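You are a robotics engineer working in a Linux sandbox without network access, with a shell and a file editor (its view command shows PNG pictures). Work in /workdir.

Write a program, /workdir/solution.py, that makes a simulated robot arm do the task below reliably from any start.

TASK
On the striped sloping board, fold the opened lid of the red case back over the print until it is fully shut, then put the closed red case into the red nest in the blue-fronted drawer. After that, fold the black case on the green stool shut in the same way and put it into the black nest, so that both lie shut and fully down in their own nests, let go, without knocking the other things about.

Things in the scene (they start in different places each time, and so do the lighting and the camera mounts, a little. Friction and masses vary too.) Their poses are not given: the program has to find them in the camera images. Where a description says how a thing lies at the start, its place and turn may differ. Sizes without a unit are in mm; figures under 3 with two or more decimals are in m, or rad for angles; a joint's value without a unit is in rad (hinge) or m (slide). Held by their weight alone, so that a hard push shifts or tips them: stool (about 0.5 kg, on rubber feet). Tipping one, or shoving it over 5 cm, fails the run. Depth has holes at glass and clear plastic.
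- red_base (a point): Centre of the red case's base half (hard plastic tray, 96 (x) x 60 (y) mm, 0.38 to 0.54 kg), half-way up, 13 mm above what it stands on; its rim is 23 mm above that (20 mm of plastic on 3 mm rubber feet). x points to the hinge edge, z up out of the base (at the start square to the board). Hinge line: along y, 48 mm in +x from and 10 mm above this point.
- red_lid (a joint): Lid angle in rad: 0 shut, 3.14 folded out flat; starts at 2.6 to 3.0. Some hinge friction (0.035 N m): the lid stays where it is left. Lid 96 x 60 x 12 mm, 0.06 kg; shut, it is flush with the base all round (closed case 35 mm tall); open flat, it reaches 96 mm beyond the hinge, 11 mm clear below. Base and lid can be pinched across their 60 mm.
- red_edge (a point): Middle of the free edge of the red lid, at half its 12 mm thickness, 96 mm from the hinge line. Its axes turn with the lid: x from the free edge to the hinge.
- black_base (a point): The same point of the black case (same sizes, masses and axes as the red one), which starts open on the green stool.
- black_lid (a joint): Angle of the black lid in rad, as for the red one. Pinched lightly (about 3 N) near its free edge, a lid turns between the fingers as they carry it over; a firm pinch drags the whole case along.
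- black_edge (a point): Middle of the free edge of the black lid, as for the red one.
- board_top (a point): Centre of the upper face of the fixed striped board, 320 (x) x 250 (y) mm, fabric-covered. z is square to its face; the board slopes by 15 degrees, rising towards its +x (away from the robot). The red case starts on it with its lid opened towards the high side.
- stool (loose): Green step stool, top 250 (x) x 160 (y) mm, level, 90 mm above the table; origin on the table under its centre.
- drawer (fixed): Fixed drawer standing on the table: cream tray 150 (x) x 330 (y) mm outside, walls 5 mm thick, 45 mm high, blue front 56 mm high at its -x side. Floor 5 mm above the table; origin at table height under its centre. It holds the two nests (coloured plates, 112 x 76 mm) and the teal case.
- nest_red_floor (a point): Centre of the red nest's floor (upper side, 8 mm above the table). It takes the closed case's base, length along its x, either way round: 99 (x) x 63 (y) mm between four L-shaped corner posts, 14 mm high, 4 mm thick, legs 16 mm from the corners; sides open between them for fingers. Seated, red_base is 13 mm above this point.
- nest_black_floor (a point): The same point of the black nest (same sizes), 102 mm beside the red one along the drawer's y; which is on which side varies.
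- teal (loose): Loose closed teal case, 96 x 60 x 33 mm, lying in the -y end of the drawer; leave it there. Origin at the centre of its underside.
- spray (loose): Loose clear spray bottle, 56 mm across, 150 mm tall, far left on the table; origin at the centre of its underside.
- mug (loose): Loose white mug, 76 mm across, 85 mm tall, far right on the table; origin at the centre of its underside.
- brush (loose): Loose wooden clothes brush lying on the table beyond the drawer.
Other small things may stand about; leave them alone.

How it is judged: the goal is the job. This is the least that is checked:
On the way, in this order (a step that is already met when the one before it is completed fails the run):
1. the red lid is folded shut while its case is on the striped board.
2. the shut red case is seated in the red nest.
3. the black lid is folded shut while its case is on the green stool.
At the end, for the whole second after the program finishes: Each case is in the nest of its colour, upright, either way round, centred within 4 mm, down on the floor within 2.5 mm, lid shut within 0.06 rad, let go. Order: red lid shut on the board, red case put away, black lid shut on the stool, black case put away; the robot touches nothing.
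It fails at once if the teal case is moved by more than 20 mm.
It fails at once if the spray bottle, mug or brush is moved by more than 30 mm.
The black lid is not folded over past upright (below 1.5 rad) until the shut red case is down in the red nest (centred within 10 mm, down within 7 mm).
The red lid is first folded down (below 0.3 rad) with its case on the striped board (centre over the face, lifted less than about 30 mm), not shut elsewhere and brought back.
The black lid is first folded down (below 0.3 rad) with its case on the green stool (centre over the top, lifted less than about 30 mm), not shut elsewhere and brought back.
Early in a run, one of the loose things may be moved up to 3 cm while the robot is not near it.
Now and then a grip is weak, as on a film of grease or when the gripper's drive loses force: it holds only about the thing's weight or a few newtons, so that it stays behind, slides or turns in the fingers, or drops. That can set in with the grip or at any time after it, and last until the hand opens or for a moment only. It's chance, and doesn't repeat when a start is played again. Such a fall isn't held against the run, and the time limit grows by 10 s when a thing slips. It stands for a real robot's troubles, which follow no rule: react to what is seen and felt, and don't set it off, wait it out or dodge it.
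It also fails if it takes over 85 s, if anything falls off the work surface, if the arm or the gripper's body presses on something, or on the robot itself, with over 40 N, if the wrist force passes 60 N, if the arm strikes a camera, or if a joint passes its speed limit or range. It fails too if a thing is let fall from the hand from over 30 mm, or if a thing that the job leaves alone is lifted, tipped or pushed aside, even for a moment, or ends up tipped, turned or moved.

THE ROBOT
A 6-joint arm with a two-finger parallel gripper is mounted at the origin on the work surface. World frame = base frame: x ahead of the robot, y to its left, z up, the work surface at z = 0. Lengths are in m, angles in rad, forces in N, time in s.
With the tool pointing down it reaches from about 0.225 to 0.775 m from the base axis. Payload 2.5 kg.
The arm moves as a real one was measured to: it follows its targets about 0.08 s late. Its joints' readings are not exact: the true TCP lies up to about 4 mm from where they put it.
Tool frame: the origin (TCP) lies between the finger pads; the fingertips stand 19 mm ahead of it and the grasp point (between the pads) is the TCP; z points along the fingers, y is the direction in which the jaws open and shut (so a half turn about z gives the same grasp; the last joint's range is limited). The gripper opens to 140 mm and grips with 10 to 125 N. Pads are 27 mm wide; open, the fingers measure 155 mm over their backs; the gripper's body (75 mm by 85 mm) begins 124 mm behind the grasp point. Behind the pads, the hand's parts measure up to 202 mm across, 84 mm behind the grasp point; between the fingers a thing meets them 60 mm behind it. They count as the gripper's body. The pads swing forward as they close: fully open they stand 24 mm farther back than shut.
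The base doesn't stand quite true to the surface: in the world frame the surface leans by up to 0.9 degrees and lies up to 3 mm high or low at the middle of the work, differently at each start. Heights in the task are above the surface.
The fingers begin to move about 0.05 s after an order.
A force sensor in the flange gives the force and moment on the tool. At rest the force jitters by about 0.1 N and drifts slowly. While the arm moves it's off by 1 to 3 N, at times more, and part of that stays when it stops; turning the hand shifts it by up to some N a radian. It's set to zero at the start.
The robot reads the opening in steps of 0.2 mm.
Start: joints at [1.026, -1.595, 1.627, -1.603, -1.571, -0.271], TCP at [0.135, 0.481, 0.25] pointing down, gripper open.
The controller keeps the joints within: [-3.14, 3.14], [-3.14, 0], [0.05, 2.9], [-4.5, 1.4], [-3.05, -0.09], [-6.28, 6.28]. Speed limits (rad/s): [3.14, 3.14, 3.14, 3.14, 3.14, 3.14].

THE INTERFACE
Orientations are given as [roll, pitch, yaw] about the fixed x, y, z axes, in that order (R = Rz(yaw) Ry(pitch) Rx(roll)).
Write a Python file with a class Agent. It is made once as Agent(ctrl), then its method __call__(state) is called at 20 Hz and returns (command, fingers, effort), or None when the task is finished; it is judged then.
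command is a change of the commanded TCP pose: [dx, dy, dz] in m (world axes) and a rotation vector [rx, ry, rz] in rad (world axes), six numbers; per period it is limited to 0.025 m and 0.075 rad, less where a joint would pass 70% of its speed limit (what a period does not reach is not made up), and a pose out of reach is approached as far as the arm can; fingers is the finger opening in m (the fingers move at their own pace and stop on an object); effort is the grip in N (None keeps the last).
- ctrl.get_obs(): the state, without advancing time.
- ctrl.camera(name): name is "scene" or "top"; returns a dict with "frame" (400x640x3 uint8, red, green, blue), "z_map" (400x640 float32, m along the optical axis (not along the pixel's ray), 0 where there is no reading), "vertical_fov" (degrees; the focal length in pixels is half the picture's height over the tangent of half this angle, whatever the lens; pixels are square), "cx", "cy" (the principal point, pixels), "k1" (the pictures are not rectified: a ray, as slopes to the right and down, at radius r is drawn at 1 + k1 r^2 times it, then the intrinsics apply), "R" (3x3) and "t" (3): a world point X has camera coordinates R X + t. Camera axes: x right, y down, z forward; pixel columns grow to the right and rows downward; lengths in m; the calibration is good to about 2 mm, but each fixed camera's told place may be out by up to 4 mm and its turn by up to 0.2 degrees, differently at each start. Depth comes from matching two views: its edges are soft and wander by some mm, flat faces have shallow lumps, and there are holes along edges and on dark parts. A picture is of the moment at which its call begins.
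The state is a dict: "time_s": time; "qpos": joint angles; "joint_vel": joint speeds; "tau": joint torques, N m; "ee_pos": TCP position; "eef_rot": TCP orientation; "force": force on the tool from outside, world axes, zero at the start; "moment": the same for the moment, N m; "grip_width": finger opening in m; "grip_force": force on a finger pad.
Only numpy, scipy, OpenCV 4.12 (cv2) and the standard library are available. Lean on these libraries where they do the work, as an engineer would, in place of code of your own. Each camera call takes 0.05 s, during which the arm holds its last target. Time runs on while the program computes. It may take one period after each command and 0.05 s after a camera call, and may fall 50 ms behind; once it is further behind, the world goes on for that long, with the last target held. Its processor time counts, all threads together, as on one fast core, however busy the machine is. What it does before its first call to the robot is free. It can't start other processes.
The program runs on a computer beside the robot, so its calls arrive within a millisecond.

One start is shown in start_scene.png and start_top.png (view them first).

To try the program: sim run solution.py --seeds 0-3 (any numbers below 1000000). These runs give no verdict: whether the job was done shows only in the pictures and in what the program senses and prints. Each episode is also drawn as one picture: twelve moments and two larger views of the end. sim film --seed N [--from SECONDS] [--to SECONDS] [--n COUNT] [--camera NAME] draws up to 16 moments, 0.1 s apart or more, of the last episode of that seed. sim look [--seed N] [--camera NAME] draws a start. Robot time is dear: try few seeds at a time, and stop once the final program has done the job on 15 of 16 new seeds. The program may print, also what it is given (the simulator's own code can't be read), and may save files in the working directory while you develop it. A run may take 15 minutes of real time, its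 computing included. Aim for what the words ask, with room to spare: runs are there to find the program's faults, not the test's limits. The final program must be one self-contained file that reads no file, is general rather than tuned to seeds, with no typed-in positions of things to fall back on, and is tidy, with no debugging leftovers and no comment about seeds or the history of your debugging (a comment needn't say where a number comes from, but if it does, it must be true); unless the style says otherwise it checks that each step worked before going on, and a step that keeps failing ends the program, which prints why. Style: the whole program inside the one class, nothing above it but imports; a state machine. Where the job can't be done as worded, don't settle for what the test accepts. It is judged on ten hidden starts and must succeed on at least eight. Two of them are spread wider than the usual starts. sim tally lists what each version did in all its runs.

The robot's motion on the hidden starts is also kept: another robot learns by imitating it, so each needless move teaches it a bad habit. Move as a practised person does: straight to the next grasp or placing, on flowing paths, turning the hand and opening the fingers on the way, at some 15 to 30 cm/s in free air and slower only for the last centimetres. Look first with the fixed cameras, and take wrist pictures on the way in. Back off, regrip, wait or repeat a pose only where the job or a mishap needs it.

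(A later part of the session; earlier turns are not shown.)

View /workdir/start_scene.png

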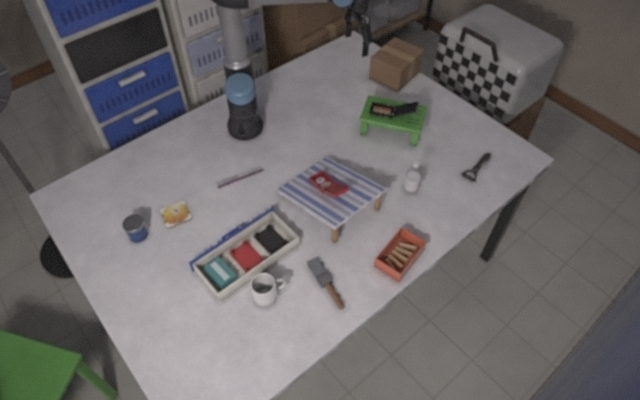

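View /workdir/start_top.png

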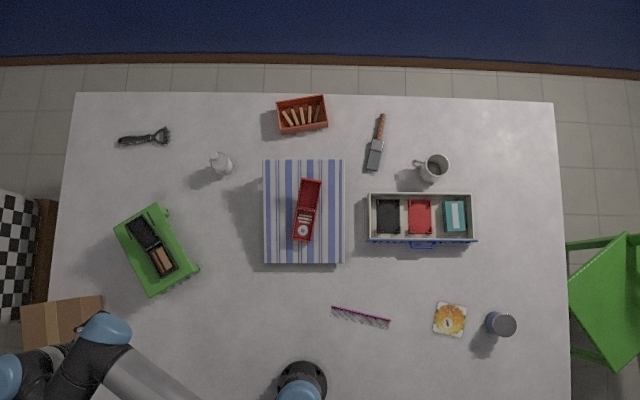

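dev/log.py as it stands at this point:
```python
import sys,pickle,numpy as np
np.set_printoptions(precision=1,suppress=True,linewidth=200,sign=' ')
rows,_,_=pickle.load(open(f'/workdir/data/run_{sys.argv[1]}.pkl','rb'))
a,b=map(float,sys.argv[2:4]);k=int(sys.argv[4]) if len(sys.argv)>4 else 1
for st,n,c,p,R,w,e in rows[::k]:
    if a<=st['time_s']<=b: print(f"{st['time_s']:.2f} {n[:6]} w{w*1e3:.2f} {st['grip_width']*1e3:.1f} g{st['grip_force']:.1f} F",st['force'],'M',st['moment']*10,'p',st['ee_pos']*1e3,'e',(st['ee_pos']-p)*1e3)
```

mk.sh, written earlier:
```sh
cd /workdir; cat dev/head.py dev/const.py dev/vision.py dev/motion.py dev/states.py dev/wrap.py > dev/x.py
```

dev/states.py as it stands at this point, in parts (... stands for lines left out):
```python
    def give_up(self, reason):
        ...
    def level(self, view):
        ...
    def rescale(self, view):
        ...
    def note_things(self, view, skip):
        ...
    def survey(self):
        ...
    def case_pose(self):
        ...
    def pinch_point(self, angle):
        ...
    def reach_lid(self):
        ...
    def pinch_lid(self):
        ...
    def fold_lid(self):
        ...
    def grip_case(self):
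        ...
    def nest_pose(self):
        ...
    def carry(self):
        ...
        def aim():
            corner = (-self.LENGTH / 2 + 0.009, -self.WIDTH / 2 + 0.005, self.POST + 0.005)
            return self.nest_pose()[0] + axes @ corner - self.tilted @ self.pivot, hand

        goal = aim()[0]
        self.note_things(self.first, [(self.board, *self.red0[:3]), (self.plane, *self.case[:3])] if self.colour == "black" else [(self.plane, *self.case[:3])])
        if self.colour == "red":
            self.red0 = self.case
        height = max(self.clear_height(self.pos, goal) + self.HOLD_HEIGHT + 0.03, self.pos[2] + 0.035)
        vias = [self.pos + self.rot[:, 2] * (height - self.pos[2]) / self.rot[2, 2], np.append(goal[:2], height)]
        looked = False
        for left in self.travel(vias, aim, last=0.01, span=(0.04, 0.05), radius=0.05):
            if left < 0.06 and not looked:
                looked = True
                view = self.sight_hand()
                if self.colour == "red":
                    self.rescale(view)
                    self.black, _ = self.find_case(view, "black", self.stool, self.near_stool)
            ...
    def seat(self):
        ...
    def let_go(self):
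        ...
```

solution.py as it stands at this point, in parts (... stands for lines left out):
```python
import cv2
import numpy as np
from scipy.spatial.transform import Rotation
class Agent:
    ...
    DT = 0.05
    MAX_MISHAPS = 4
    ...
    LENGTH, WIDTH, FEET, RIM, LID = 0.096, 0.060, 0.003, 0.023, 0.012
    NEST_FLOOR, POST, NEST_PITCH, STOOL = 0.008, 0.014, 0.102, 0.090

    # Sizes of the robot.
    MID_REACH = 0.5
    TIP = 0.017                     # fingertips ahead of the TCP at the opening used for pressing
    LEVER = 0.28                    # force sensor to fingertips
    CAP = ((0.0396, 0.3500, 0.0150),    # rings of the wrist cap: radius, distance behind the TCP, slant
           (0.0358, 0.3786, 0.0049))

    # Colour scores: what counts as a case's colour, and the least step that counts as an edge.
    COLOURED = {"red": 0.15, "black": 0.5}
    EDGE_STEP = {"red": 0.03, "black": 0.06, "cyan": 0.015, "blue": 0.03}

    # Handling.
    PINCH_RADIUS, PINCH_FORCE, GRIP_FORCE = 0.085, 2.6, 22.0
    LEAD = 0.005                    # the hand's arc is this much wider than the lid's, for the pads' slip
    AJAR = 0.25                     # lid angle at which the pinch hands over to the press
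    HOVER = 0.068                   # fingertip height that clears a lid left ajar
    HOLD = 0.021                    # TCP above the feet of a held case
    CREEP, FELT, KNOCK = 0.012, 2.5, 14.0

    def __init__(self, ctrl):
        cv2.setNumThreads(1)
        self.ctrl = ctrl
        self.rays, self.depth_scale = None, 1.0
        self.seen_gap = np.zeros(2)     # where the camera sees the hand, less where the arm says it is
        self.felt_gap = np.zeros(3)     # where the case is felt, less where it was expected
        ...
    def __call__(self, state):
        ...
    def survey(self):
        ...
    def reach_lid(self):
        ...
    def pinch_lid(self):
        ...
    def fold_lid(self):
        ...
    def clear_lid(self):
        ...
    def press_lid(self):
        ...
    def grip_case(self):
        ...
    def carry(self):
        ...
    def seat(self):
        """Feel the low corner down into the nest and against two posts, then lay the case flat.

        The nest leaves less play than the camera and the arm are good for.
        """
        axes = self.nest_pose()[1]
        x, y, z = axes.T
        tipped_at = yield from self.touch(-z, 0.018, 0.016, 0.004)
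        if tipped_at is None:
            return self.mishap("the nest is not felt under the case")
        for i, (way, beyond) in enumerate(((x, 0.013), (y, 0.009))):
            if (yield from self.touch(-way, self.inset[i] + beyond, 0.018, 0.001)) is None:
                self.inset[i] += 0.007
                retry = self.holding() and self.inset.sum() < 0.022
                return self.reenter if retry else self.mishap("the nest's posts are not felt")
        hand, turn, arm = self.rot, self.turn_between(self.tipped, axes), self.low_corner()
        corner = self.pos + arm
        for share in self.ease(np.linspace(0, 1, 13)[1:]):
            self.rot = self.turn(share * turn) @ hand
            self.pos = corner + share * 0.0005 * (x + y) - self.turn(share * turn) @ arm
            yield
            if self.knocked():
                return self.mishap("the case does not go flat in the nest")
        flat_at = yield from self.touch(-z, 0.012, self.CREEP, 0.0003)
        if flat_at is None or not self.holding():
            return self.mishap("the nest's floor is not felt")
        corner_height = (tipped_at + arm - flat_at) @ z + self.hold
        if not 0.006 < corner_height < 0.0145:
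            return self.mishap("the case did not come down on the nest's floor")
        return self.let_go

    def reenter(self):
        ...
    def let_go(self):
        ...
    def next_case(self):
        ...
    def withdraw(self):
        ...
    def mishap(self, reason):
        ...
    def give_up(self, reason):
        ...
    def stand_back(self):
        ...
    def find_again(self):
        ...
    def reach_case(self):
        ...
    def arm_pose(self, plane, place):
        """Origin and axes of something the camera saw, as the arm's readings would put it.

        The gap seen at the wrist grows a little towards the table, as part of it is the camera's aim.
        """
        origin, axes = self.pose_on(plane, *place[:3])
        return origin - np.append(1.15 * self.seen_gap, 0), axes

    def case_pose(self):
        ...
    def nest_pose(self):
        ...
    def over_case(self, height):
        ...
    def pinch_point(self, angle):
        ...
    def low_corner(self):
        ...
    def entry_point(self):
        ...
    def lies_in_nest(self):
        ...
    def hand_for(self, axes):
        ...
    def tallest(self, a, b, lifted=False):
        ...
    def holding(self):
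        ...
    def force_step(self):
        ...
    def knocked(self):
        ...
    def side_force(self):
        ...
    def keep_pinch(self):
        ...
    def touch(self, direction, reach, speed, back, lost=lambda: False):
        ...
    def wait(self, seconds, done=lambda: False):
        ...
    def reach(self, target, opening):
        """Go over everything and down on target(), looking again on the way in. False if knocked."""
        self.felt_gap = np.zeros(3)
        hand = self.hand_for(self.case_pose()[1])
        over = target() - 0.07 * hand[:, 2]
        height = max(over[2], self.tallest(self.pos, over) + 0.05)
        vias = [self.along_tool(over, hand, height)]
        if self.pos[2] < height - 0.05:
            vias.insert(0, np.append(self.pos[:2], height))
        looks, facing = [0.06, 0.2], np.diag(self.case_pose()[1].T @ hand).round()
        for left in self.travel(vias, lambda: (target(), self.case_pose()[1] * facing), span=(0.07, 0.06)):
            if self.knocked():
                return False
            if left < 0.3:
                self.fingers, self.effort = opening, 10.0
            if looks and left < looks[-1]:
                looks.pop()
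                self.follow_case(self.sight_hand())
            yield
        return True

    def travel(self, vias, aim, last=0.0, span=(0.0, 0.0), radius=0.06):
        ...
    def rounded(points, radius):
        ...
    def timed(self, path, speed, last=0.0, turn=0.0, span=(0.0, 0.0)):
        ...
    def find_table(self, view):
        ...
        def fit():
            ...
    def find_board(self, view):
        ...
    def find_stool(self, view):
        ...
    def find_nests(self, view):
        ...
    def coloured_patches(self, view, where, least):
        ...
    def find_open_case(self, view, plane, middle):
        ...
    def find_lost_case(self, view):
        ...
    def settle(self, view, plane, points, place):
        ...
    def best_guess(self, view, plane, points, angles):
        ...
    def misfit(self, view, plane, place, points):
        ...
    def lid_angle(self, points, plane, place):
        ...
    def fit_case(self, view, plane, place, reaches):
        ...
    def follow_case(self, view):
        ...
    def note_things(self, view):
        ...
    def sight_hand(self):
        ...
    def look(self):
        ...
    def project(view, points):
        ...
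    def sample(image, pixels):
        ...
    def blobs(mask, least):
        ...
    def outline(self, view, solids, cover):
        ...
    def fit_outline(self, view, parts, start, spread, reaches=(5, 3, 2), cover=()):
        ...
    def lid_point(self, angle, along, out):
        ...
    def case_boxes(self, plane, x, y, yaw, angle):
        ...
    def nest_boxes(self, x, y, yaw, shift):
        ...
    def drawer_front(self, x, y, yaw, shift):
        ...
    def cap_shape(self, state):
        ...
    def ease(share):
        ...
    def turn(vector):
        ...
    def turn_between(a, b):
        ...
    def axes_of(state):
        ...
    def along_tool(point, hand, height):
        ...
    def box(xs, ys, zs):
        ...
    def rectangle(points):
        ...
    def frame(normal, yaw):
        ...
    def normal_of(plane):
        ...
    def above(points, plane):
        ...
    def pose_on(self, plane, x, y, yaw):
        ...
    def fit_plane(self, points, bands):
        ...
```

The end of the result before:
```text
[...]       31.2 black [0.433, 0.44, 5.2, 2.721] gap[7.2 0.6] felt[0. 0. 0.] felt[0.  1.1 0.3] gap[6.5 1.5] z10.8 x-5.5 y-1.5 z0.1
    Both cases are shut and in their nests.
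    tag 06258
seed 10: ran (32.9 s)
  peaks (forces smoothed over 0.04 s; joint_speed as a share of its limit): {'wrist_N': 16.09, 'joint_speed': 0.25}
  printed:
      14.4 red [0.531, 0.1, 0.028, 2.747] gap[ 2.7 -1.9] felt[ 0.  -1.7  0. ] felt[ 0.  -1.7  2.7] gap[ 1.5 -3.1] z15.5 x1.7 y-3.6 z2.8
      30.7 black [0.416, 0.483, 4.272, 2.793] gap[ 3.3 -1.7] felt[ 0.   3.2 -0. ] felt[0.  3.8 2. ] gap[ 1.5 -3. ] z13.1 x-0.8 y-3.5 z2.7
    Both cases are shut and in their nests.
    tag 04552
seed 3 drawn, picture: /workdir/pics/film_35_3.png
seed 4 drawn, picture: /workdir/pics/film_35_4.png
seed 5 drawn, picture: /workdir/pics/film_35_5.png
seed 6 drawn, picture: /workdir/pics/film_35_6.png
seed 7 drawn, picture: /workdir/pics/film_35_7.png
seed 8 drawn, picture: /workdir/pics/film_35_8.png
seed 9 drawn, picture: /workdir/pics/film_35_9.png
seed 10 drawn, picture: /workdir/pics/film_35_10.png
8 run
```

```bash
cd /workdir; python3 dev/log.py 18697 28.0 30.5; echo; python3 dev/log.py 23402 28.2 29.4; echo;  python3 dev/log.py 37390 19.4 21.4 2;  python3 dev/log.py 37390 23 24.4 2
```

```bash
cd /workdir; cat > dev/reg.py <<'E'
import numpy as np
np.set_printoptions(precision=2,suppress=True,linewidth=200)
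# x,y,yaw,gap1,felt_y,felt_z,gap2,nx,ny,nz, nest xy
D=[(.437,.055,6.235,5,.4,-2.1,3.1,5.2,-.5,-1.7,-1.6,3.6,.59,-.23),(.465,.316,2.539,5.7,2,.8,3.1,4.2,-.8,-4.6,-1.7,4,.59,-.33),
(.437,.166,.092,-2.2,4.1,-5.4,1.2,-1.9,6.4,-.1,-.5,1.6,.6,-.165),(.395,.426,5.981,-2.1,3.9,-3.7,-.4,-2.1,6.6,-4.4,-.4,2.1,.6,-.27),
(.495,.011,5.978,4.4,.4,-2.5,.8,5.1,-.3,1.8,-1.4,-.7,.58,-.26),(.465,.25,1.275,4.6,0,-.3,.1,5.3,-1,2.7,-1.6,-.2,.57,-.37),
(.435,.143,6.161,1.9,-.3,-.8,-2.2,2.4,-3.5,.9,-2.6,-3.6,.47,-.17),(.407,.432,.056,2.4,-1.6,-.1,-1.7,2.5,-2.8,-5.4,-2.7,-2.9,.47,-.07),
(.551,.151,6.008,-1.4,-2.7,-4.6,5,-2.9,.5,2.7,1.1,3.6,.52,-.28),(.385,.443,.447,.5,-2.3,-5.2,4.1,-4.1,-2.6,.7,-2.6,3.4,.52,-.18),
(.532,.025,6.02,-.8,-.6,-3.6,.7,-1.6,-.2,.9,-2.7,.6,.59,-.34),
(.475,.158,6.181,-1.5,0,-2.3,4.3,2.2,-3.3,1.2,-1.9,2.6,.45,-.19),(.452,.468,3.777,-2.2,-1.9,3,5.5,-.2,-1,-1.9,.9,2.5,.45,-.29),
(.542,.041,6.203,-3.3,-2.1,-2.9,2.5,-.5,-.8,1.8,-.5,1.8,.54,-.32),(.482,.338,3.633,-2,-3,3.3,2.1,.3,-1.2,-1.1,-2.5,2,.55,-.22),
(.571,.026,.022,1.3,-2,-1.2,.8,3.2,-3.1,7.2,-2.8,.2,.43,-.22),(.509,.331,4.824,3,-2.2,1.6,.2,1.3,-3.2,-9.1,-2.6,.4,.43,-.32),
(.469,.155,.253,6.5,1.9,-1.2,.2,5.1,.7,.1,-1.5,-.1,.55,-.23),(.433,.44,5.2,7.2,.6,1.1,.3,6.5,1.5,-5.5,-1.5,.1,.55,-.13),
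(.531,.1,.028,2.7,-1.9,-1.7,2.7,1.5,-3.1,1.7,-3.6,2.8,.52,-.24),(.416,.483,4.272,3.3,-1.7,3.8,2,1.5,-3,-.8,-3.5,2.7,.52,-.14)]
A=[];b=[];K=[];eye=np.array([.35,-.045])
def row(p,g,z,d,h): return np.r_[d,d@g,-z*d@(p-eye)/h,d@(p-eye)/h]
for i,(x,y,w,gx,gy,fy,fz,hx,hy,nx,ny,nz,X,Y) in enumerate(D):
    p=np.array([x,y]);n=np.array([X,Y]);u=np.array([np.cos(w),np.sin(w)]);v=np.array([-u[1],u[0]]);s=np.sign(u[0]);red=y<.2
    A.append(np.r_[row(p+.06*u,np.array([gx,gy]),fz,v,1.13),0,0]);b.append(fy);K.append('lat')
    A.append(np.r_[row(n,np.array([hx,hy]),nz,np.array([0,1]),1.24),0,0]);b.append(ny+.5);K.append('ny')
    A.append(np.r_[row(n,np.array([hx,hy]),nz,np.array([1,0]),1.24)-s*row(p,np.array([gx,gy]),fz,u,1.13),-s*red,-s*(not red)]);b.append(nx+.5);K.append('xr' if red else 'xb')
A=np.array(A);b=np.array(b);K=np.array(K);c=np.linalg.lstsq(A,b,rcond=None)[0];print('bx by gap zgain z0 dragR dragB',c)
for k in('lat','ny','xr','xb'): print(k,b[K==k].std().round(1),(b-A@c)[K==k].round(1))
E
python3 dev/reg.py
```

```text
28.00 carry w45.00 59.1 g22.9 F [ 3.4 -3.3 -1.2] M [-7.   4.  -1.1] p [ 613.  -232.8  114.1] e [-1.9  1.5 19.1]
28.05 carry w45.00 59.1 g22.9 F [ 2.  -3.2 -0. ] M [-7.9  3.  -1.1] p [ 614.  -233.9  107.6] e [-1.5  0.6 21.3]
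28.10 carry w45.00 59.1 g22.9 F [ 3.3 -3.6 -3.3] M [-8.2  3.7 -1.3] p [ 614.5 -234.3   98.6] e [-1.3  0.4 20.3]
28.15 carry w45.00 59.1 g22.8 F [ 3.  -3.1 -4.2] M [-8.   3.9 -1.1] p [ 614.9 -234.3   89.4] e [-1.2  0.4 18.2]
28.20 carry w45.00 59.1 g22.8 F [ 3.9 -2.8 -4.2] M [-8.4  3.7 -1.3] p [ 615.3 -234.4   81. ] e [-1.   0.4 16. ]
28.25 carry w45.00 59.1 g22.8 F [ 3.9 -2.3 -4.5] M [-8.   3.6 -1.4] p [ 615.6 -234.5   73.6] e [-0.8  0.4 13.9]
28.30 carry w45.00 59.1 g22.8 F [ 3.1 -2.9 -4.1] M [-8.  4. -1.] p [ 615.8 -234.6   67. ] e [-0.7  0.3 11.8]
28.35 carry w45.00 59.1 g22.8 F [ 3.7 -3.  -4.2] M [-8.1  3.9 -1.2] p [ 616.  -234.6   61.3] e [-0.6  0.3  9.7]
28.40 carry w45.00 59.1 g22.8 F [ 4.  -3.4 -4.3] M [-7.9  4.2 -1.1] p [ 616.1 -234.7   56.6] e [-0.6  0.3  7.4]
28.45 carry w45.00 59.1 g22.8 F [ 3.5 -3.5 -4.5] M [-8.1  4.2 -1.2] p [ 616.1 -234.7   52.6] e [-0.5  0.3  5.2]
28.50 carry w45.00 59.1 g22.8 F [ 3.2 -3.  -4. ] M [-7.9  4.1 -1.1] p [ 616.2 -234.7   49.7] e [-0.5  0.3  3.8]
28.55 seat w45.00 59.1 g22.8 F [ 3.  -3.1 -3.7] M [-7.5  3.9 -1.2] p [ 616.3 -234.8   47.6] e [-0.5  0.2  2.6]
28.60 seat w45.00 59.1 g22.8 F [ 2.5 -2.6 -4.1] M [-7.6  4.1 -1. ] p [ 616.3 -234.8   45.9] e [-0.4  0.2  1.7]
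28.65 seat w45.00 59.1 g22.8 F [ 2.4 -3.  -3.8] M [-7.7  4.  -1. ] p [ 616.3 -234.8   44.8] e [-0.4  0.2  1.4]
28.70 seat w45.00 59.1 g22.8 F [ 2.4 -3.  -3.2] M [-7.6  4.  -1. ] p [ 616.4 -234.8   44. ] e [-0.4  0.2  1.4]
28.75 seat w45.00 59.1 g22.8 F [ 2.8 -2.9 -3.3] M [-7.4  3.9 -1.1] p [ 616.4 -234.8   43.2] e [-0.3  0.1  1.4]
28.80 seat w45.00 59.1 g22.8 F [ 2.5 -3.3 -3.7] M [-7.9  3.8 -1. ] p [ 616.4 -234.8   42.4] e [-0.3  0.1  1.4]
28.85 seat w45.00 59.1 g22.8 F [ 3.5 -3.4 -3.7] M [-8.   3.8 -1.1] p [ 616.4 -234.8   41.6] e [-0.3  0.1  1.4]
28.90 seat w45.00 59.1 g22.8 F [ 2.5 -3.6 -3.8] M [-7.8  4.  -0.9] p [ 616.4 -234.8   40.8] e [-0.3  0.1  1.4]
28.95 seat w45.00 59.1 g22.8 F [ 2.8 -3.5 -4.1] M [-8.  4. -1.] p [ 616.4 -234.8   40. ] e [-0.3  0.1  1.4]
29.00 seat w45.00 59.1 g22.8 F [ 2.7 -3.1 -4. ] M [-7.9  3.9 -1. ] p [ 616.4 -234.8   39.2] e [-0.3  0.1  1.4]
29.05 seat w45.00 59.1 g23.1 F [ 2.3 -3.  -1.3] M [-6.4  3.4 -0.7] p [ 616.5 -234.8   38.5] e [-0.3  0.1  1.5]
29.10 seat w45.00 59.1 g23.3 F [ 1.5 -2.7  1.5] M [-3.9  4.4  0.1] p [ 616.6 -234.8   37.9] e [-0.1  0.1 -4. ]
29.15 seat w45.00 59.1 g23.0 F [ 3.7 -3.8 -2.7] M [-8.6 -1.1 -1.8] p [ 616.6 -234.8   37.8] e [-0.1  0.2 -4.1]
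29.20 seat w45.00 59.1 g22.8 F [ 2.9 -3.6 -3.2] M [-7.1  4.7 -0.9] p [ 616.3 -234.7   39.5] e [-0.4  0.2 -2.4]
29.25 seat w45.00 59.1 g22.9 F [ 3.7 -2.8 -2.6] M [-7.6  3.  -1.4] p [ 616.5 -234.9   41.1] e [ 0.7 -0.1 -0.8]
29.30 seat w45.00 59.1 g22.9 F [ 3.6 -3.2 -3.4] M [-7.7  2.9 -1.5] p [ 616.4 -234.9   41.5] e [ 1.5 -0.2 -0.4]
29.35 seat w45.00 59.1 g22.9 F [ 2.8 -3.2 -3.9] M [-7.8  3.6 -1.1] p [ 615.8 -234.8   41.5] e [ 1.8 -0.2 -0.4]
29.40 seat w45.00 58.9 g25.4 F [ 4.9 -3.5 -1.2] M [-4.5 -0.9 -1.5] p [ 615.1 -234.7   41.6] e [ 2.  -0.3 -0.3]
29.45 seat w45.00 58.9 g25.2 F [ 4.4 -3.9 -2.1] M [-7.9 -0.9 -2.3] p [ 614.3 -234.5   41.7] e [ 2.1 -0.2 -0.2]
29.50 seat w45.00 58.9 g25.2 F [ 4.3 -3.8 -2.1] M [-8.1 -0.2 -2.2] p [ 613.4 -234.5   41.7] e [ 2.1 -0.3 -0.2]
29.55 seat w45.00 58.9 g25.2 F [ 4.5 -4.1 -2.3] M [-8.4 -0.1 -2.2] p [ 612.5 -234.3   41.7] e [ 2.1 -0.3 -0.2]
29.60 seat w45.00 58.9 g25.2 F [ 6.2 -4.3 -2.1] M [-9.1 -6.5 -4.1] p [ 611.7 -234.2   41.7] e [ 2.1 -0.3 -0.2]
29.65 seat w45.00 58.9 g25.1 F [ 8.4 -4.4 -2.7] M [-10.5 -15.1  -6.6] p [ 611.1 -234.2   41.9] e [-1.   0.1 -0. ]
29.70 seat w45.00 58.9 g25.1 F [ 7.3 -4.  -2.9] M [-10.2 -13.2  -6.2] p [ 610.8 -234.1   42. ] e [-1.3  0.2  0.1]
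29.75 seat w45.00 58.9 g25.2 F [ 3.  -3.5 -2.5] M [-6.6  2.1 -1.2] p [ 611.3 -234.1   41.8] e [-0.7  0.2 -0.1]
29.80 seat w45.00 58.9 g25.3 F [ 2.3 -3.5 -1.8] M [-6.3  3.9 -0.8] p [ 611.7 -234.2   41.7] e [-0.2  1.  -0.2]
29.85 seat w45.00 58.9 g25.3 F [ 2.4 -3.3 -1.4] M [-4.4  4.3 -0.4] p [ 611.8 -234.3   41.6] e [-0.   1.8 -0.3]
29.90 seat w45.00 58.9 g25.2 F [ 2.8 -2.6 -1.6] M [-3.2  3.2 -0.8] p [ 611.8 -234.7   41.6] e [ 0.1  2.2 -0.3]
29.95 seat w45.00 58.9 g25.2 F [ 3.  -3.1 -2.4] M [-5.4  3.6 -0.9] p [ 611.7 -235.5   41.5] e [ 0.1  2.4 -0.3]
30.00 seat w45.00 58.9 g25.1 F [ 3.5 -2.9 -2.4] M [-5.8  3.7 -0.9] p [ 611.5 -236.4   41.5] e [ 0.   2.4 -0.4]
30.05 seat w45.00 58.9 g25.1 F [ 3.2 -2.1 -2.8] M [-2.7  4.3  0.1] p [ 611.4 -237.2   41.4] e [ 0.   2.4 -0.4]
30.10 seat w45.00 58.9 g25.1 F [ 2.6 -0.3 -2.7] M [ 0.6  5.6  1.2] p [ 611.2 -238.    41.4] e [-0.5 -0.9 -0.5]
30.15 seat w45.00 58.9 g25.1 F [ 2.1 -2.3 -3.2] M [-2.5  6.9  0.8] p [ 611.1 -238.4   41.3] e [-0.6 -1.4 -0.6]
30.20 seat w45.00 58.9 g25.2 F [ 2.4 -3.2 -3.4] M [-8.7  6.1 -0.9] p [ 611.2 -237.8   41.3] e [-0.5 -0.7 -0.6]
30.25 seat w45.00 58.9 g25.1 F [ 2.9 -3.2 -3.4] M [-8.2  5.6 -0.9] p [ 611.3 -237.2   41.4] e [-0.5 -0.2 -0.3]
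30.30 seat w45.00 58.9 g25.2 F [ 2.5 -3.6 -2.9] M [-8.6  5.8 -0.8] p [ 611.3 -237.    41.3] e [-0.7 -0.3  0.3]
30.35 seat w45.00 58.9 g25.3 F [ 2.  -3.3 -1.5] M [-6.6  5.4 -0.6] p [ 611.4 -237.    41.2] e [-0.9 -0.6  1.1]
30.40 seat w45.00 58.9 g25.7 F [ 0.5 -2.1  3.8] M [ 0.7  7.4  0.9] p [ 611.5 -236.9   40.9] e [-1.1 -1.   2. ]
30.45 stand_ w45.00 58.9 g26.4 F [-2.5 -0.5 13.1] M [ 10.6  13.7   3.3] p [ 611.9 -236.7   40.5] e [ 0.  0.  0.]
30.50 stand_ w45.00 58.9 g26.5 F [-2.8 -0.5 13.2] M [  6.9  17.6   2.5] p [ 612.3 -236.4   40.2] e [ 0.4  0.3 -0.3]

28.20 seat w45.00 59.3 g22.8 F [-1.2 -4.1 -5.1] M [-6.8  5.7 -0.5] p [ 545.  -214.5   43.9] e [-0.2  1.8 -0.4]
28.25 seat w45.00 59.3 g22.8 F [-0.9 -3.4 -4.9] M [-7.3  5.8 -0.3] p [ 545.  -215.    43.9] e [-0.2  2.2 -0.4]
28.30 seat w45.00 59.3 g22.8 F [-0.4 -3.2 -4.5] M [-7.5  5.7 -0.3] p [ 545.  -215.8   43.9] e [-0.2  2.3 -0.4]
28.35 seat w45.00 59.3 g22.8 F [-0.6 -3.8 -4.8] M [-7.7  5.9 -0.5] p [ 544.9 -216.7   43.9] e [-0.2  2.3 -0.4]
28.40 seat w45.00 59.3 g22.8 F [-1.3 -3.8 -5.1] M [-7.6  5.9 -0.4] p [ 544.8 -217.6   43.9] e [-0.1  2.3 -0.4]
28.45 seat w45.00 59.3 g22.8 F [-1.5 -4.1 -5. ] M [-7.7  5.9 -0.4] p [ 544.8 -218.5   43.9] e [-0.1  2.3 -0.4]
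28.50 seat w45.00 59.3 g22.8 F [-0.9 -4.  -4.5] M [-7.5  5.8 -0.4] p [ 544.7 -219.4   43.8] e [-0.2  2.3 -0.4]
28.55 seat w45.00 59.3 g22.8 F [-1.6 -3.5 -5. ] M [-7.6  5.9 -0.5] p [ 544.6 -220.3   43.8] e [-0.2  2.3 -0.4]
28.60 seat w45.00 59.3 g22.8 F [-1.1 -3.3 -5.5] M [-7.5  6.  -0.2] p [ 544.5 -221.2   43.8] e [-0.2  2.3 -0.4]
28.65 seat w45.00 59.3 g22.8 F [-1.3 -3.2 -5.1] M [-7.6  5.9 -0.3] p [ 544.5 -222.1   43.8] e [-0.2  2.3 -0.4]
28.70 seat w45.00 59.3 g22.9 F [-1.3 -3.6 -5.7] M [-6.9  6.  -0.3] p [ 544.4 -223.    43.8] e [-0.2  2.3 -0.4]
28.75 seat w45.00 59.3 g23.5 F [-0.7  1.3 -3.8] M [ 10.1   4.5   0.1] p [ 544.3 -223.5   43.8] e [-0.4 -1.  -0.5]
28.80 seat w45.00 59.3 g23.6 F [-0.4  1.4 -3.7] M [11.2  3.9 -0.2] p [ 544.4 -223.6   43.8] e [-0.4 -1.  -0.5]
28.85 seat w45.00 59.3 g22.9 F [-1.1 -2.7 -5.4] M [-6.5  5.4 -0.4] p [ 544.4 -222.9   43.8] e [-0.3 -0.4 -0.5]
28.90 seat w45.00 59.3 g22.9 F [-1.1 -3.4 -5.2] M [-7.1  6.  -0.3] p [ 544.4 -222.5   43.8] e [-0.4 -0.1 -0.3]
28.95 seat w45.00 59.3 g22.9 F [-1.2 -4.1 -5.2] M [-7.8  6.1 -0.3] p [ 544.4 -222.4   43.8] e [-0.6 -0.2  0.3]
29.00 seat w45.00 59.3 g22.9 F [-2.  -4.8 -5.4] M [-8.5  6.4 -0.3] p [ 544.4 -222.4   43.6] e [-0.9 -0.5  1.1]
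29.05 seat w45.00 59.3 g22.9 F [-1.6 -4.3 -4.8] M [-8.3  6.2 -0.4] p [ 544.5 -222.3   43.1] e [-1.2 -0.9  1.8]
29.10 seat w45.00 59.3 g22.9 F [-1.  -4.  -4.4] M [-7.8  5.6 -0.5] p [ 544.7 -222.1   42.3] e [-1.3 -1.1  2.3]
29.15 seat w45.00 59.3 g22.9 F [-1.3 -4.5 -5.4] M [-6.9  5.  -0.4] p [ 545.  -221.7   41.2] e [-1.4 -1.2  2.7]
29.20 seat w45.00 59.3 g22.9 F [-1.4 -3.2 -5. ] M [-5.8  4.3 -0.3] p [ 545.4 -221.2   39.9] e [-1.4 -1.1  2.9]
29.25 seat w45.00 59.3 g23.5 F [-3.8 -4.2  2.2] M [-3.5  9.5 -0.1] p [ 545.9 -220.8   38.6] e [-1.2 -1.   3. ]
29.30 stand_ w45.00 59.6 g23.3 F [-10.   -2.6   9.3] M [-0.9 24.3  0.3] p [ 546.3 -220.5   37.6] e [ 0.  0.  0.]
29.35 stand_ w45.00 59.3 g23.7 F [ 0.9 -2.2 -6. ] M [-2.   1.4 -0.2] p [ 546.6 -220.    36.6] e [ 0.3  0.4 -0.9]
29.40 stand_ w45.00 59.3 g23.4 F [ 0.8 -0.9 -5.4] M [ 6.2 -0.4  1. ] p [ 546.4 -219.4   36.6] e [ 0.2  1.1 -1. ]

19.45 fold_l w59.76 59.8 g2.4 F [ 5.8 11.8 -0.4] M [-1.3 -2.3 -0.3] p [ 516.3  247.6  193.2] e [  2.  -17.5  -7.6]
19.55 fold_l w59.74 59.8 g2.8 F [ 7.  10.5 -2.2] M [-1.9 -2.8 -0.2] p [ 514.8  262.1  199.5] e [  2.2 -18.7  -4. ]
19.65 fold_l w59.73 59.8 g2.9 F [  5.5  11.3   1.4] M [-2.8 -3.8  0.1] p [ 513.3  277.5  203. ] e [  2.3 -19.1  -0.9]
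19.75 fold_l w59.72 59.8 g3.1 F [ 5.8 11.  -0.4] M [-2.8 -3.6 -0. ] p [ 511.6  293.3  203.9] e [  2.2 -19.    2.4]
19.85 fold_l w59.71 59.8 g3.1 F [  6.3  11.5   0.3] M [-2.7 -4.1  0. ] p [ 509.9  309.1  202. ] e [  2.2 -18.2   5.8]
19.95 fold_l w59.70 59.8 g3.1 F [  5.9  11.5   0.1] M [-2.9 -4.3  0.3] p [ 508.3  324.2  197.3] e [  2.1 -17.    8.8]
20.05 fold_l w59.69 59.8 g3.2 F [  5.8  12.1   0.2] M [-2.9 -4.4  0.3] p [ 506.8  338.3  190.2] e [  1.9 -15.2  11.8]
20.15 fold_l w59.68 59.8 g3.2 F [  6.   11.4   0.2] M [-2.  -4.8  0.2] p [ 505.5  350.9  180.5] e [  1.6 -12.5  13.7]
20.25 fold_l w59.67 59.8 g3.2 F [  7.5  11.3   0. ] M [-1.3 -5.1  0.1] p [ 504.3  361.4  169.2] e [ 1.  -8.4 12.8]
20.35 fold_l w59.65 59.8 g3.4 F [  7.   11.3   0. ] M [-0.  -5.9  0.3] p [ 503.6  368.5  158.5] e [ 0.6 -5.  10. ]
20.45 fold_l w59.64 59.8 g3.5 F [ 6.1 12.8 -0.2] M [ 0.9 -6.   0.4] p [ 503.2  372.7  150.1] e [ 0.3 -2.6  6.5]
20.55 fold_l w59.63 59.8 g3.6 F [  6.6  12.2   0.1] M [ 0.9 -6.4  0.4] p [ 503.1  374.9  144.6] e [ 0.1 -1.1  2.7]
20.65 clear_ w68.00 59.8 g3.7 F [ 6.3 11.9 -0. ] M [-2.  -4.5  0.3] p [ 503.1  375.8  142.3] e [ 0.   0.3 -0.1]
20.75 clear_ w68.00 68.1 g0.0 F [ 4.7 12.9 -0.6] M [ 0.7  0.1  0.2] p [ 503.   375.4  142.3] e [-0.6  4.7 -3.8]
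20.85 clear_ w68.00 68.1 g0.0 F [ 4.8 12.9 -0.2] M [ 1.   0.1  0.3] p [ 503.4  371.6  145.2] e [-1.3 10.3 -8.1]
20.95 clear_ w68.00 68.1 g0.0 F [ 5.3 12.6 -0.6] M [ 0.8 -0.   0.3] p [ 504.3  363.2  151.6] e [ -1.6  12.9 -10.1]
21.05 clear_ w68.00 68.1 g0.0 F [ 4.2 12.  -0.5] M [-0.6 -0.1  0.3] p [ 505.7  352.5  160. ] e [-1.2 10.5 -8.1]
21.15 clear_ w68.00 68.1 g0.0 F [  4.9  11.2   0. ] M [-0.6 -0.1  0.2] p [ 506.8  343.7  166.9] e [-0.7  7.2 -5.4]
21.25 clear_ w40.00 68.1 g0.0 F [  5.4  11.1   0.1] M [-0.5 -0.1  0.2] p [ 507.5  337.6  171.6] e [-0.3  3.9 -2.9]
21.35 clear_ w40.00 58.2 g0.0 F [ 5.1 12.1 -0.5] M [-0.6  0.   0.2] p [ 507.9  334.3  174.1] e [-0.   0.9 -0.6]
23.05 grip_c w73.00 72.9 g0.0 F [  4.2  12.    0.8] M [ 0.1  0.1  0.3] p [ 507.9  333.4  141.6] e [ 0.1  0.1  9.5]
23.15 grip_c w73.00 72.9 g0.0 F [  4.8  12.1   0.6] M [ 0.1 -0.1  0.2] p [ 507.9  333.5  134.1] e [  0.2   0.1  12.4]
23.25 grip_c w73.00 72.9 g0.0 F [ 5.2 12.2 -0.2] M [-0.1 -0.   0.2] p [ 507.7  333.4  123.8] e [ 0.  0.  9.]
23.35 grip_c w73.00 72.9 g0.0 F [ 4.8 11.9 -1.2] M [-0.1 -0.1  0.3] p [ 507.5  333.3  116.1] e [-0.1 -0.   4.7]
23.45 grip_c w45.00 72.9 g0.0 F [ 5.1 11.2 -0.6] M [ 0.  -0.1  0.3] p [ 507.5  333.3  112. ] e [-0.1 -0.   1. ]
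23.55 grip_c w45.00 63.0 g0.0 F [  5.3  11.5   0. ] M [ 0.1 -0.1  0.2] p [ 507.5  333.3  110.9] e [-0.1 -0.  -0.1]
23.65 carry w45.00 59.1 g22.5 F [ 5.6 11.9 -3.7] M [ 0.8 -1.9 -0.1] p [ 507.5  333.3  111.1] e [-0.1 -0.  -3.2]
23.75 carry w45.00 59.1 g22.8 F [ 5.4 11.6 -6. ] M [ 0.2 -0.   0.2] p [ 507.2  333.2  113.2] e [-0.5 -0.2 -9.6]
23.85 carry w45.00 59.1 g22.8 F [ 4.7 11.6 -7.6] M [ 0.1  0.1  0.3] p [ 507.1  333.2  120.3] e [ -0.2   3.1 -16.3]
23.95 carry w45.00 59.1 g22.8 F [ 5.1 14.5 -4.3] M [ 6.5 -0.3  0.2] p [ 507.   330.5  132.9] e [  1.8  19.2 -11.5]
24.05 carry w45.00 59.1 g22.8 F [ 5.6 13.4 -4.3] M [ 3.7 -0.4  0.2] p [ 505.6  315.2  142.6] e [ 3.3 29.5 -3.9]
24.15 carry w45.00 59.1 g22.8 F [ 4.3 11.1 -4.2] M [ 0.8 -0.   0.1] p [ 502.8  290.9  145.7] e [ 3.6 31.8 -0.7]
24.25 carry w45.00 59.1 g22.8 F [ 4.6 12.7 -5.1] M [ 0.2  0.2  0.2] p [ 499.7  264.3  146.1] e [ 3.6 31.9 -0.4]
24.35 carry w45.00 59.1 g22.8 F [ 4.1 12.3 -5.8] M [-0.1  0.4  0.1] p [ 496.5  237.6  146. ] e [ 3.5 31.8 -0.4]
```

```text
bx by gap zgain z0 dragR dragB [-0.64 -1.73  0.19  0.31 -4.6  -2.16 -0.06]
lat 2.6 [ 0.  -1.8 -3.7 -0.6 -0.6  0.3  1.7  3.6 -0.9 -1.3 -1.1  0.6 -0.  -0.2  0.5  1.2  2.7  1.   2.4  1.1  2.2]
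ny 1.2 [-0.1 -0.7  0.  -0.4  0.1 -0.4 -0.  -0.   2.2 -0.5 -1.6  0.3  2.3  0.7 -0.8 -0.6 -0.8 -0.1  0.1 -1.6 -1.1]
xr 2.1 [-2.6 -1.3  0.8 -0.5  2.   0.2 -1.1 -0.3  4.5 -1.6  0.1]
xb 3.3 [-1.4 -2.2  0.7 -5.   0.7 -4.5 -2.5 -4.4 -1.5 -3.3]
```

```bash
cd /workdir; python3 dev/log.py 23402 26.9 28.2; cat > dev/lev.py <<'E'
import sys,pickle,glob,numpy as np
np.set_printoptions(precision=1,suppress=True,linewidth=200)
for tag in sys.argv[1:]:
    rows,_,V=pickle.load(open(f'data/run_{tag}.pkl','rb'))
    for col in('red','black'):
        r=[x for x in rows if x[1]=='seat' and x[2]==col]
        if not r: continue
        ang=np.array([np.arccos(-x[4][2,2]) for x in r]);k=np.where(ang<ang[0]-1e-4)[0]
        if not len(k): continue
        k=k[0];F=np.array([x[0]['force'] for x in r[k:k+16]]);F=F-F[0]
        print(tag,col,'Fx',F[:,0].min().round(1),F[:,0].max().round(1),'Fy',F[:,1].min().round(1),F[:,1].max().round(1),'Fz',F[:13,2].max().round(1),'end',F[-1])
E
python3 dev/lev.py 64019 79515 18697 02295 23402 37390 06258 04552
```

```text
26.90 seat w45.00 59.3 g22.7 F [-0.4 -4.5 -4.5] M [-7.7  5.8 -0.5] p [ 555.7 -215.2   44.3] e [-0.4  0.2  1.4]
26.95 seat w45.00 59.3 g22.7 F [-0.9 -4.4 -5.3] M [-7.8  5.8 -0.4] p [ 555.7 -215.2   43.6] e [-0.4  0.2  1.4]
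27.00 seat w45.00 59.3 g22.7 F [-0.9 -4.3 -5.2] M [-7.7  5.8 -0.6] p [ 555.7 -215.2   42.8] e [-0.4  0.2  1.4]
27.05 seat w45.00 59.3 g22.7 F [-0.6 -4.3 -5.1] M [-7.7  5.8 -0.4] p [ 555.7 -215.2   42. ] e [-0.4  0.2  1.4]
27.10 seat w45.00 59.3 g22.8 F [-1.4 -4.5 -4.3] M [-7.4  5.3 -0.4] p [ 555.7 -215.2   41.2] e [-0.3  0.2  1.5]
27.15 seat w45.00 59.6 g22.9 F [-1.5 -4.1 -1.5] M [-5.3  5.5  0.1] p [ 555.8 -215.2   40.5] e [-0.2  0.2 -4. ]
27.20 seat w45.00 59.3 g22.8 F [-0.  -4.8 -5. ] M [-8.8  1.7 -1.3] p [ 555.8 -215.2   40.3] e [-0.2  0.2 -4.2]
27.25 seat w45.00 59.3 g22.8 F [-0.9 -3.8 -4.6] M [-7.2  6.3 -0.2] p [ 555.5 -215.1   42.1] e [-0.5  0.3 -2.4]
27.30 seat w45.00 59.3 g22.8 F [-0.4 -4.9 -4.6] M [-7.7  5.1 -0.6] p [ 555.8 -215.3   43.6] e [ 0.7  0.  -0.8]
27.35 seat w45.00 59.3 g22.8 F [-0.3 -4.1 -5.1] M [-7.8  5.  -0.6] p [ 555.7 -215.3   44. ] e [ 1.5 -0.1 -0.4]
27.40 seat w45.00 59.3 g22.8 F [-0.6 -4.3 -5.2] M [-7.8  5.6 -0.5] p [ 555.1 -215.3   44.1] e [ 1.8 -0.1 -0.4]
27.45 seat w45.00 59.3 g22.8 F [-1.  -4.2 -5.6] M [-7.8  5.8 -0.5] p [ 554.2 -215.1   44. ] e [ 1.8 -0.  -0.4]
27.50 seat w45.00 59.3 g22.7 F [-1.2 -3.7 -5.5] M [-7.7  6.  -0.5] p [ 553.3 -215.1   44. ] e [ 1.8 -0.  -0.5]
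27.55 seat w45.00 59.3 g22.7 F [-0.9 -4.3 -5.5] M [-7.8  5.9 -0.4] p [ 552.4 -215.    44. ] e [ 1.8 -0.  -0.5]
27.60 seat w45.00 59.3 g22.7 F [-1.1 -4.2 -5.2] M [-7.7  5.8 -0.6] p [ 551.5 -214.9   44. ] e [ 1.8 -0.  -0.5]
27.65 seat w45.00 59.3 g22.7 F [-1.2 -4.4 -5.5] M [-7.8  5.8 -0.4] p [ 550.6 -214.8   44. ] e [ 1.8 -0.  -0.4]
27.70 seat w45.00 59.3 g22.7 F [-0.8 -4.5 -5.1] M [-7.7  5.9 -0.5] p [ 549.7 -214.8   43.9] e [ 1.8 -0.  -0.4]
27.75 seat w45.00 59.3 g22.7 F [-1.1 -4.6 -5.2] M [-7.8  5.8 -0.6] p [ 548.8 -214.7   43.9] e [ 1.8 -0.  -0.4]
27.80 seat w45.00 59.3 g22.7 F [-0.7 -4.6 -4.8] M [-7.8  5.8 -0.5] p [ 548.  -214.6   43.9] e [ 1.8 -0.  -0.5]
27.85 seat w45.00 59.3 g22.7 F [-0.6 -4.6 -4.6] M [-7.8  5.8 -0.5] p [ 547.1 -214.5   43.9] e [ 1.8 -0.  -0.4]
27.90 seat w45.00 59.3 g22.7 F [-0.9 -4.6 -4.6] M [-7.8  5.9 -0.5] p [ 546.2 -214.5   43.9] e [ 1.8 -0.  -0.4]
27.95 seat w45.00 59.3 g22.7 F [-0.5 -4.9 -5.3] M [-7.7  5.9 -0.4] p [ 545.3 -214.4   43.9] e [ 1.8 -0.  -0.4]
28.00 seat w45.00 59.3 g22.5 F [ 2.  -4.5 -4.9] M [-8.6 -3.4 -1.8] p [ 544.4 -214.3   43.9] e [-1.   0.2 -0.4]
28.05 seat w45.00 59.3 g22.5 F [ 1.7 -4.3 -4.6] M [-8.7 -5.2 -1.9] p [ 544.2 -214.3   44.1] e [-1.2  0.2 -0.2]
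28.10 seat w45.00 59.3 g22.8 F [-0.3 -4.4 -4.9] M [-7.4  3.7 -0.7] p [ 544.7 -214.3   44.1] e [-0.7  0.2 -0.3]
28.15 seat w45.00 59.3 g22.8 F [-1.  -4.4 -4.9] M [-7.8  5.6 -0.5] p [ 545.  -214.3   44. ] e [-0.4  1.1 -0.4]
28.20 seat w45.00 59.3 g22.8 F [-1.2 -4.1 -5.1] M [-6.8  5.7 -0.5] p [ 545.  -214.5   43.9] e [-0.2  1.8 -0.4]
64019 red Fx -1.1 0.9 Fy -1.2 0.3 Fz 0.3 end [-0.7 -0.3 -0.3]
64019 black Fx -0.1 1.2 Fy -0.9 0.9 Fz 1.2 end [0.2 0.2 0.5]
79515 red Fx -0.6 0.6 Fy -0.9 1.5 Fz 1.0 end [ 0.1  0.3 -0. ]
79515 black Fx -0.1 1.9 Fy -1.3 0.8 Fz 0.4 end [ 0.9 -0.  -0.3]
18697 red Fx -1.0 1.1 Fy -1.0 1.5 Fz 1.1 end [ 0.8  1.3 -0.1]
18697 black Fx -2.4 0.9 Fy -0.6 1.1 Fz 7.2 end [-0.1 -0.3 -0.5]
02295 red Fx -0.9 0.4 Fy -1.4 0.1 Fz 0.1 end [-0.9 -1.2 -0.4]
02295 black Fx -0.9 1.3 Fy -1.1 1.1 Fz 0.3 end [ 0.6  0.1 -0.7]
23402 red Fx -0.9 0.9 Fy -1.3 1.0 Fz 0.6 end [ 0.6  0.2 -0.4]
23402 black Fx -2.6 0.2 Fy -1.4 0.2 Fz 7.3 end [-2.6 -0.8  7.3]
37390 red Fx -0.8 1.1 Fy -2.0 1.2 Fz 1.7 end [0.2 0.2 1.3]
37390 black Fx -1.2 0.9 Fy -1.2 1.6 Fz 1.2 end [0.5 0.7 0.8]
06258 red Fx -0.6 0.9 Fy -1.0 1.0 Fz 1.8 end [ 0.3 -0.7  1. ]
06258 black Fx -0.2 1.3 Fy -1.7 0.9 Fz 1.0 end [ 0.2 -0.2  1.1]
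04552 red Fx -0.5 0.5 Fy -1.4 0.3 Fz 0.6 end [ 0.3 -1.4 -0.3]
04552 black Fx -0.6 0.7 Fy -2.1 0.1 Fz 0.3 end [ 0.4 -1.  -0.4]
```

```bash
cd /workdir; python3 - <<'E'
s=open('solution.py').read()
s=s.replace("self.inset[i] + beyond, 0.018, 0.001)","self.inset[i] + beyond, 0.018, self.EASE_OFF)").replace("((x, 0.013), (y, 0.009))","((x, 0.015), (y, 0.009))")
s=s.replace("corner + share * 0.0005 * (x + y) - self.turn","corner - self.turn")
s=s.replace("    CREEP, FELT, KNOCK = 0.012, 2.5, 14.0\n","""    EASE_OFF = 0.002                # from a post to the middle of the nest's play, with the fingers' give
    CREEP = 0.012                   # speed at which to meet something hard
    FELT, KNOCK = 2.5, 14.0         # force steps that count as a touch and as a collision
""")
s=s.replace("0.3500, 0.0150","0.3477, 0.0150").replace("0.3786, 0.0049","0.3763, 0.0049")
s=s.replace("           (0.0358, 0.3763, 0.0049))\n","           (0.0358, 0.3763, 0.0049))\n    CAP_BIAS = (0.0006, 0.0017)     # mean error of sighting the cap, measured by touch\n")
s=s.replace('''        """Origin and axes of something the camera saw, as the arm's readings would put it.

        The gap seen at the wrist grows a little towards the table, as part of it is the camera's aim.
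        """''','''        """Origin and axes of something the camera saw, as the arm's readings would put it."""''')
s=s.replace("np.append(1.15 * self.seen_gap, 0)","np.append(self.seen_gap + self.CAP_BIAS, 0)")
s=s.replace('''                self.follow_case(self.sight_hand())
''','''                view = self.sight_hand()
                if self.colour == "red":        # the dark arm would be taken for the black case
                    self.follow_case(view)
''')
open('solution.py','w').write(s)
E
cat > dev/inject.py <<'E'


Logged = Agent
class Agent(Logged):
    """Fakes a greasy grip: a light position pinch, with the pad force reported as normal."""
    def __init__(s,c):
        Logged.__init__(s,c); s.t0=None; s.weak=False; s.done=set(); s.plan=None
    def __call__(s,st):
        if s.weak:
            st=dict(st); s.gf=st['grip_force']
            if st['grip_width']>.058: st['grip_force']=22.
        out=Logged.__call__(s,st)
        if out is None: return None
        if s.plan is None and s.shots:
            s.plan=PLANS.get('%05d'%(abs(s.shots[0][3]['t'][0])*1e7%1e5),{})
        if s.phase.__name__=='carry' and s.colour not in s.done and s.colour in s.plan:
            s.t0=s.t0 or st['time_s']
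            if st['time_s']-s.t0>=s.plan[s.colour][0]:
                s.weak=True; s.w=s.plan[s.colour][1]; s.gf=5; s.done.add(s.colour); s.t0=None; print('  inject',round(st['time_s'],2),st['ee_pos']*1e3)
        if s.weak:
            if out[1]>.06 or s.gf==0: s.weak=False
            else: return out[0],s.w,10.
        return out
exec(open('/workdir/dev/plans.py').read())
E
cat > dev/plans.py <<'E'
PLANS={'88785':{'red':(0,.0598),'black':(0,.0599)},'79034':{'red':(.4,.06),'black':(1.3,.06)},'16382':{'red':(1.8,.06),'black':(3.1,.06)},'64019':{'red':(1.0,.06),'black':(.6,.06)}}
E
sh dev/mk.sh dev/inject.py; sim run dev/x.py --seeds 0-3
```

```text
seed 0: ran (32.15 s)
  peaks (forces smoothed over 0.04 s; joint_speed as a share of its limit): {'wrist_N': 13.26, 'joint_speed': 0.28}
  printed:
      inject 8.9 [424.9  53.3  88.1]
      14.9 red [0.437, 0.055, 6.235, 2.91] gap[4.9 0.8] felt[0. 0. 0.] felt[-0.  -0.1  3.1] gap[ 5.2 -1.9] z14.6 x-2.6 y-2.6 z3.4
      inject 24.5 [459.1 311.5 117.2]
    27.1 s, black case: the case slipped in the fingers.
      27.1 black [0.465, 0.316, 2.535, 2.667] gap[5.8 3.5] felt[0. 0. 0.] felt[-0.  -1.   3.1] gap[5.8 3.5]
    Stopped at the black case: it is not to be seen lying the right way up.
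    tag 88785
seed 1: ran (57.15 s)
  peaks (forces smoothed over 0.04 s; joint_speed as a share of its limit): {'wrist_N': 26.43, 'joint_speed': 0.3}
  printed:
      inject 8.85 [426.  153.6 112.7]
    9.2 s, red case: the case slipped in the fingers.
      9.2 red [0.437, 0.166, 0.092, 2.767] gap[-2.7  4.8] felt[ 0.  -3.2 -0. ] felt[ 0.  -3.8  0.8] gap[-2.7  4.8]
      23.6 red [0.419, 0.139, 6.052, -0.007] gap[-1.9  4.5] felt[ 0.  -0.   0.8] gap[-1.9  5.1] z13.0 x-5.4 y-1.8 z1.8
      inject 34.45 [471.8 175.1 154.9]
    40.5 s, black case: the case did not come down on the nest's floor.
      40.5 black [0.395, 0.426, 5.98, 2.803] gap[-2.3  5.3] felt[-0.  -2.5 -0. ] felt[ 0.  -1.4 -0.4] gap[-1.6  5.7] z13.0 x2.9 y-1.5 z-4.0
      55.0 black [0.614, -0.267, 3.08, 0.001] gap[-2.9  4.9] felt[-0.  -0.   2.2] gap[-3.5  5.1] z19.6 x5.4 y-3.3 z6.7
    Both cases are shut and in their nests.
    tag 79034
seed 2: ran (45.0 s)
  peaks (forces smoothed over 0.04 s; joint_speed as a share of its limit): {'wrist_N': 14.46, 'joint_speed': 0.51}
  printed:
      inject 11.0 [ 581.7 -265.4  106.7]
    11.4 s, red case: the case met something on its way to the nest.
      11.4 red [0.495, 0.011, 5.978, 2.706] gap[4.1 0.1] felt[ 0.  -1.1 -0. ] felt[-0.  -1.3  1.2] gap[ 4.8 -1.4]
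      26.1 red [0.591, -0.256, 3.048, -0.001] gap[ 4.5 -0.8] felt[-0.  0.  1.] gap[ 4.1 -1.6] z15.5 x-1.7 y-3.4 z5.9
      inject 38.95 [ 570.9 -365.5   73.6]
    39.2 s, black case: the case met something on its way to the nest.
      39.2 black [0.465, 0.249, 1.277, 2.788] gap[5.3 1. ] felt[0. 0. 0.] felt[0.  0.3 0.1] gap[ 4.9 -1.8]
    Stopped at the black case: it is not to be seen lying the right way up.
    tag 16382
seed 3: stopped at 40.23 s: the force at the wrist passed 60 N (40.23 s)
  peaks (forces smoothed over 0.04 s; joint_speed as a share of its limit): {'wrist_N': 68.25, 'joint_speed': 0.43}
  printed:
      inject 10.05 [436.7   8.3 139.2]
    10.3 s, red case: the case slipped in the fingers.
      10.3 red [0.435, 0.143, 6.161, 2.899] gap[1.4 0.2] felt[-0.   1.7  0. ] felt[ 0.   1.5 -2.2] gap[1.4 0.2]
      24.1 red [0.461, -0.057, 3.075, -0.006] gap[ 2.  -3.9] felt[ 0.  -0.  -1.4] gap[ 2.3 -4.4] z10.8 x2.7 y-4.3 z2.0
      inject 34.6 [411.7 368.2 146.5]
    34.9 s, black case: the case slipped in the fingers.
      34.9 black [0.407, 0.433, 0.058, 2.968] gap[ 3.3 -0.3] felt[-0.   1.1  0. ] felt[ 0.   1.8 -1.7] gap[ 3.3 -0.3]
    40.2 s, black case: the hand met something on its way to the case.
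      40.2 black [0.458, 0.332, 5.651, -0.001] gap[2.1 0.5]
seed 0 drawn, picture: /workdir/pics/film_39_0.png
seed 1 drawn, picture: /workdir/pics/film_39_1.png
seed 2 drawn, picture: /workdir/pics/film_39_2.png
seed 3 drawn, picture: /workdir/pics/film_39_3.png
4 run
```

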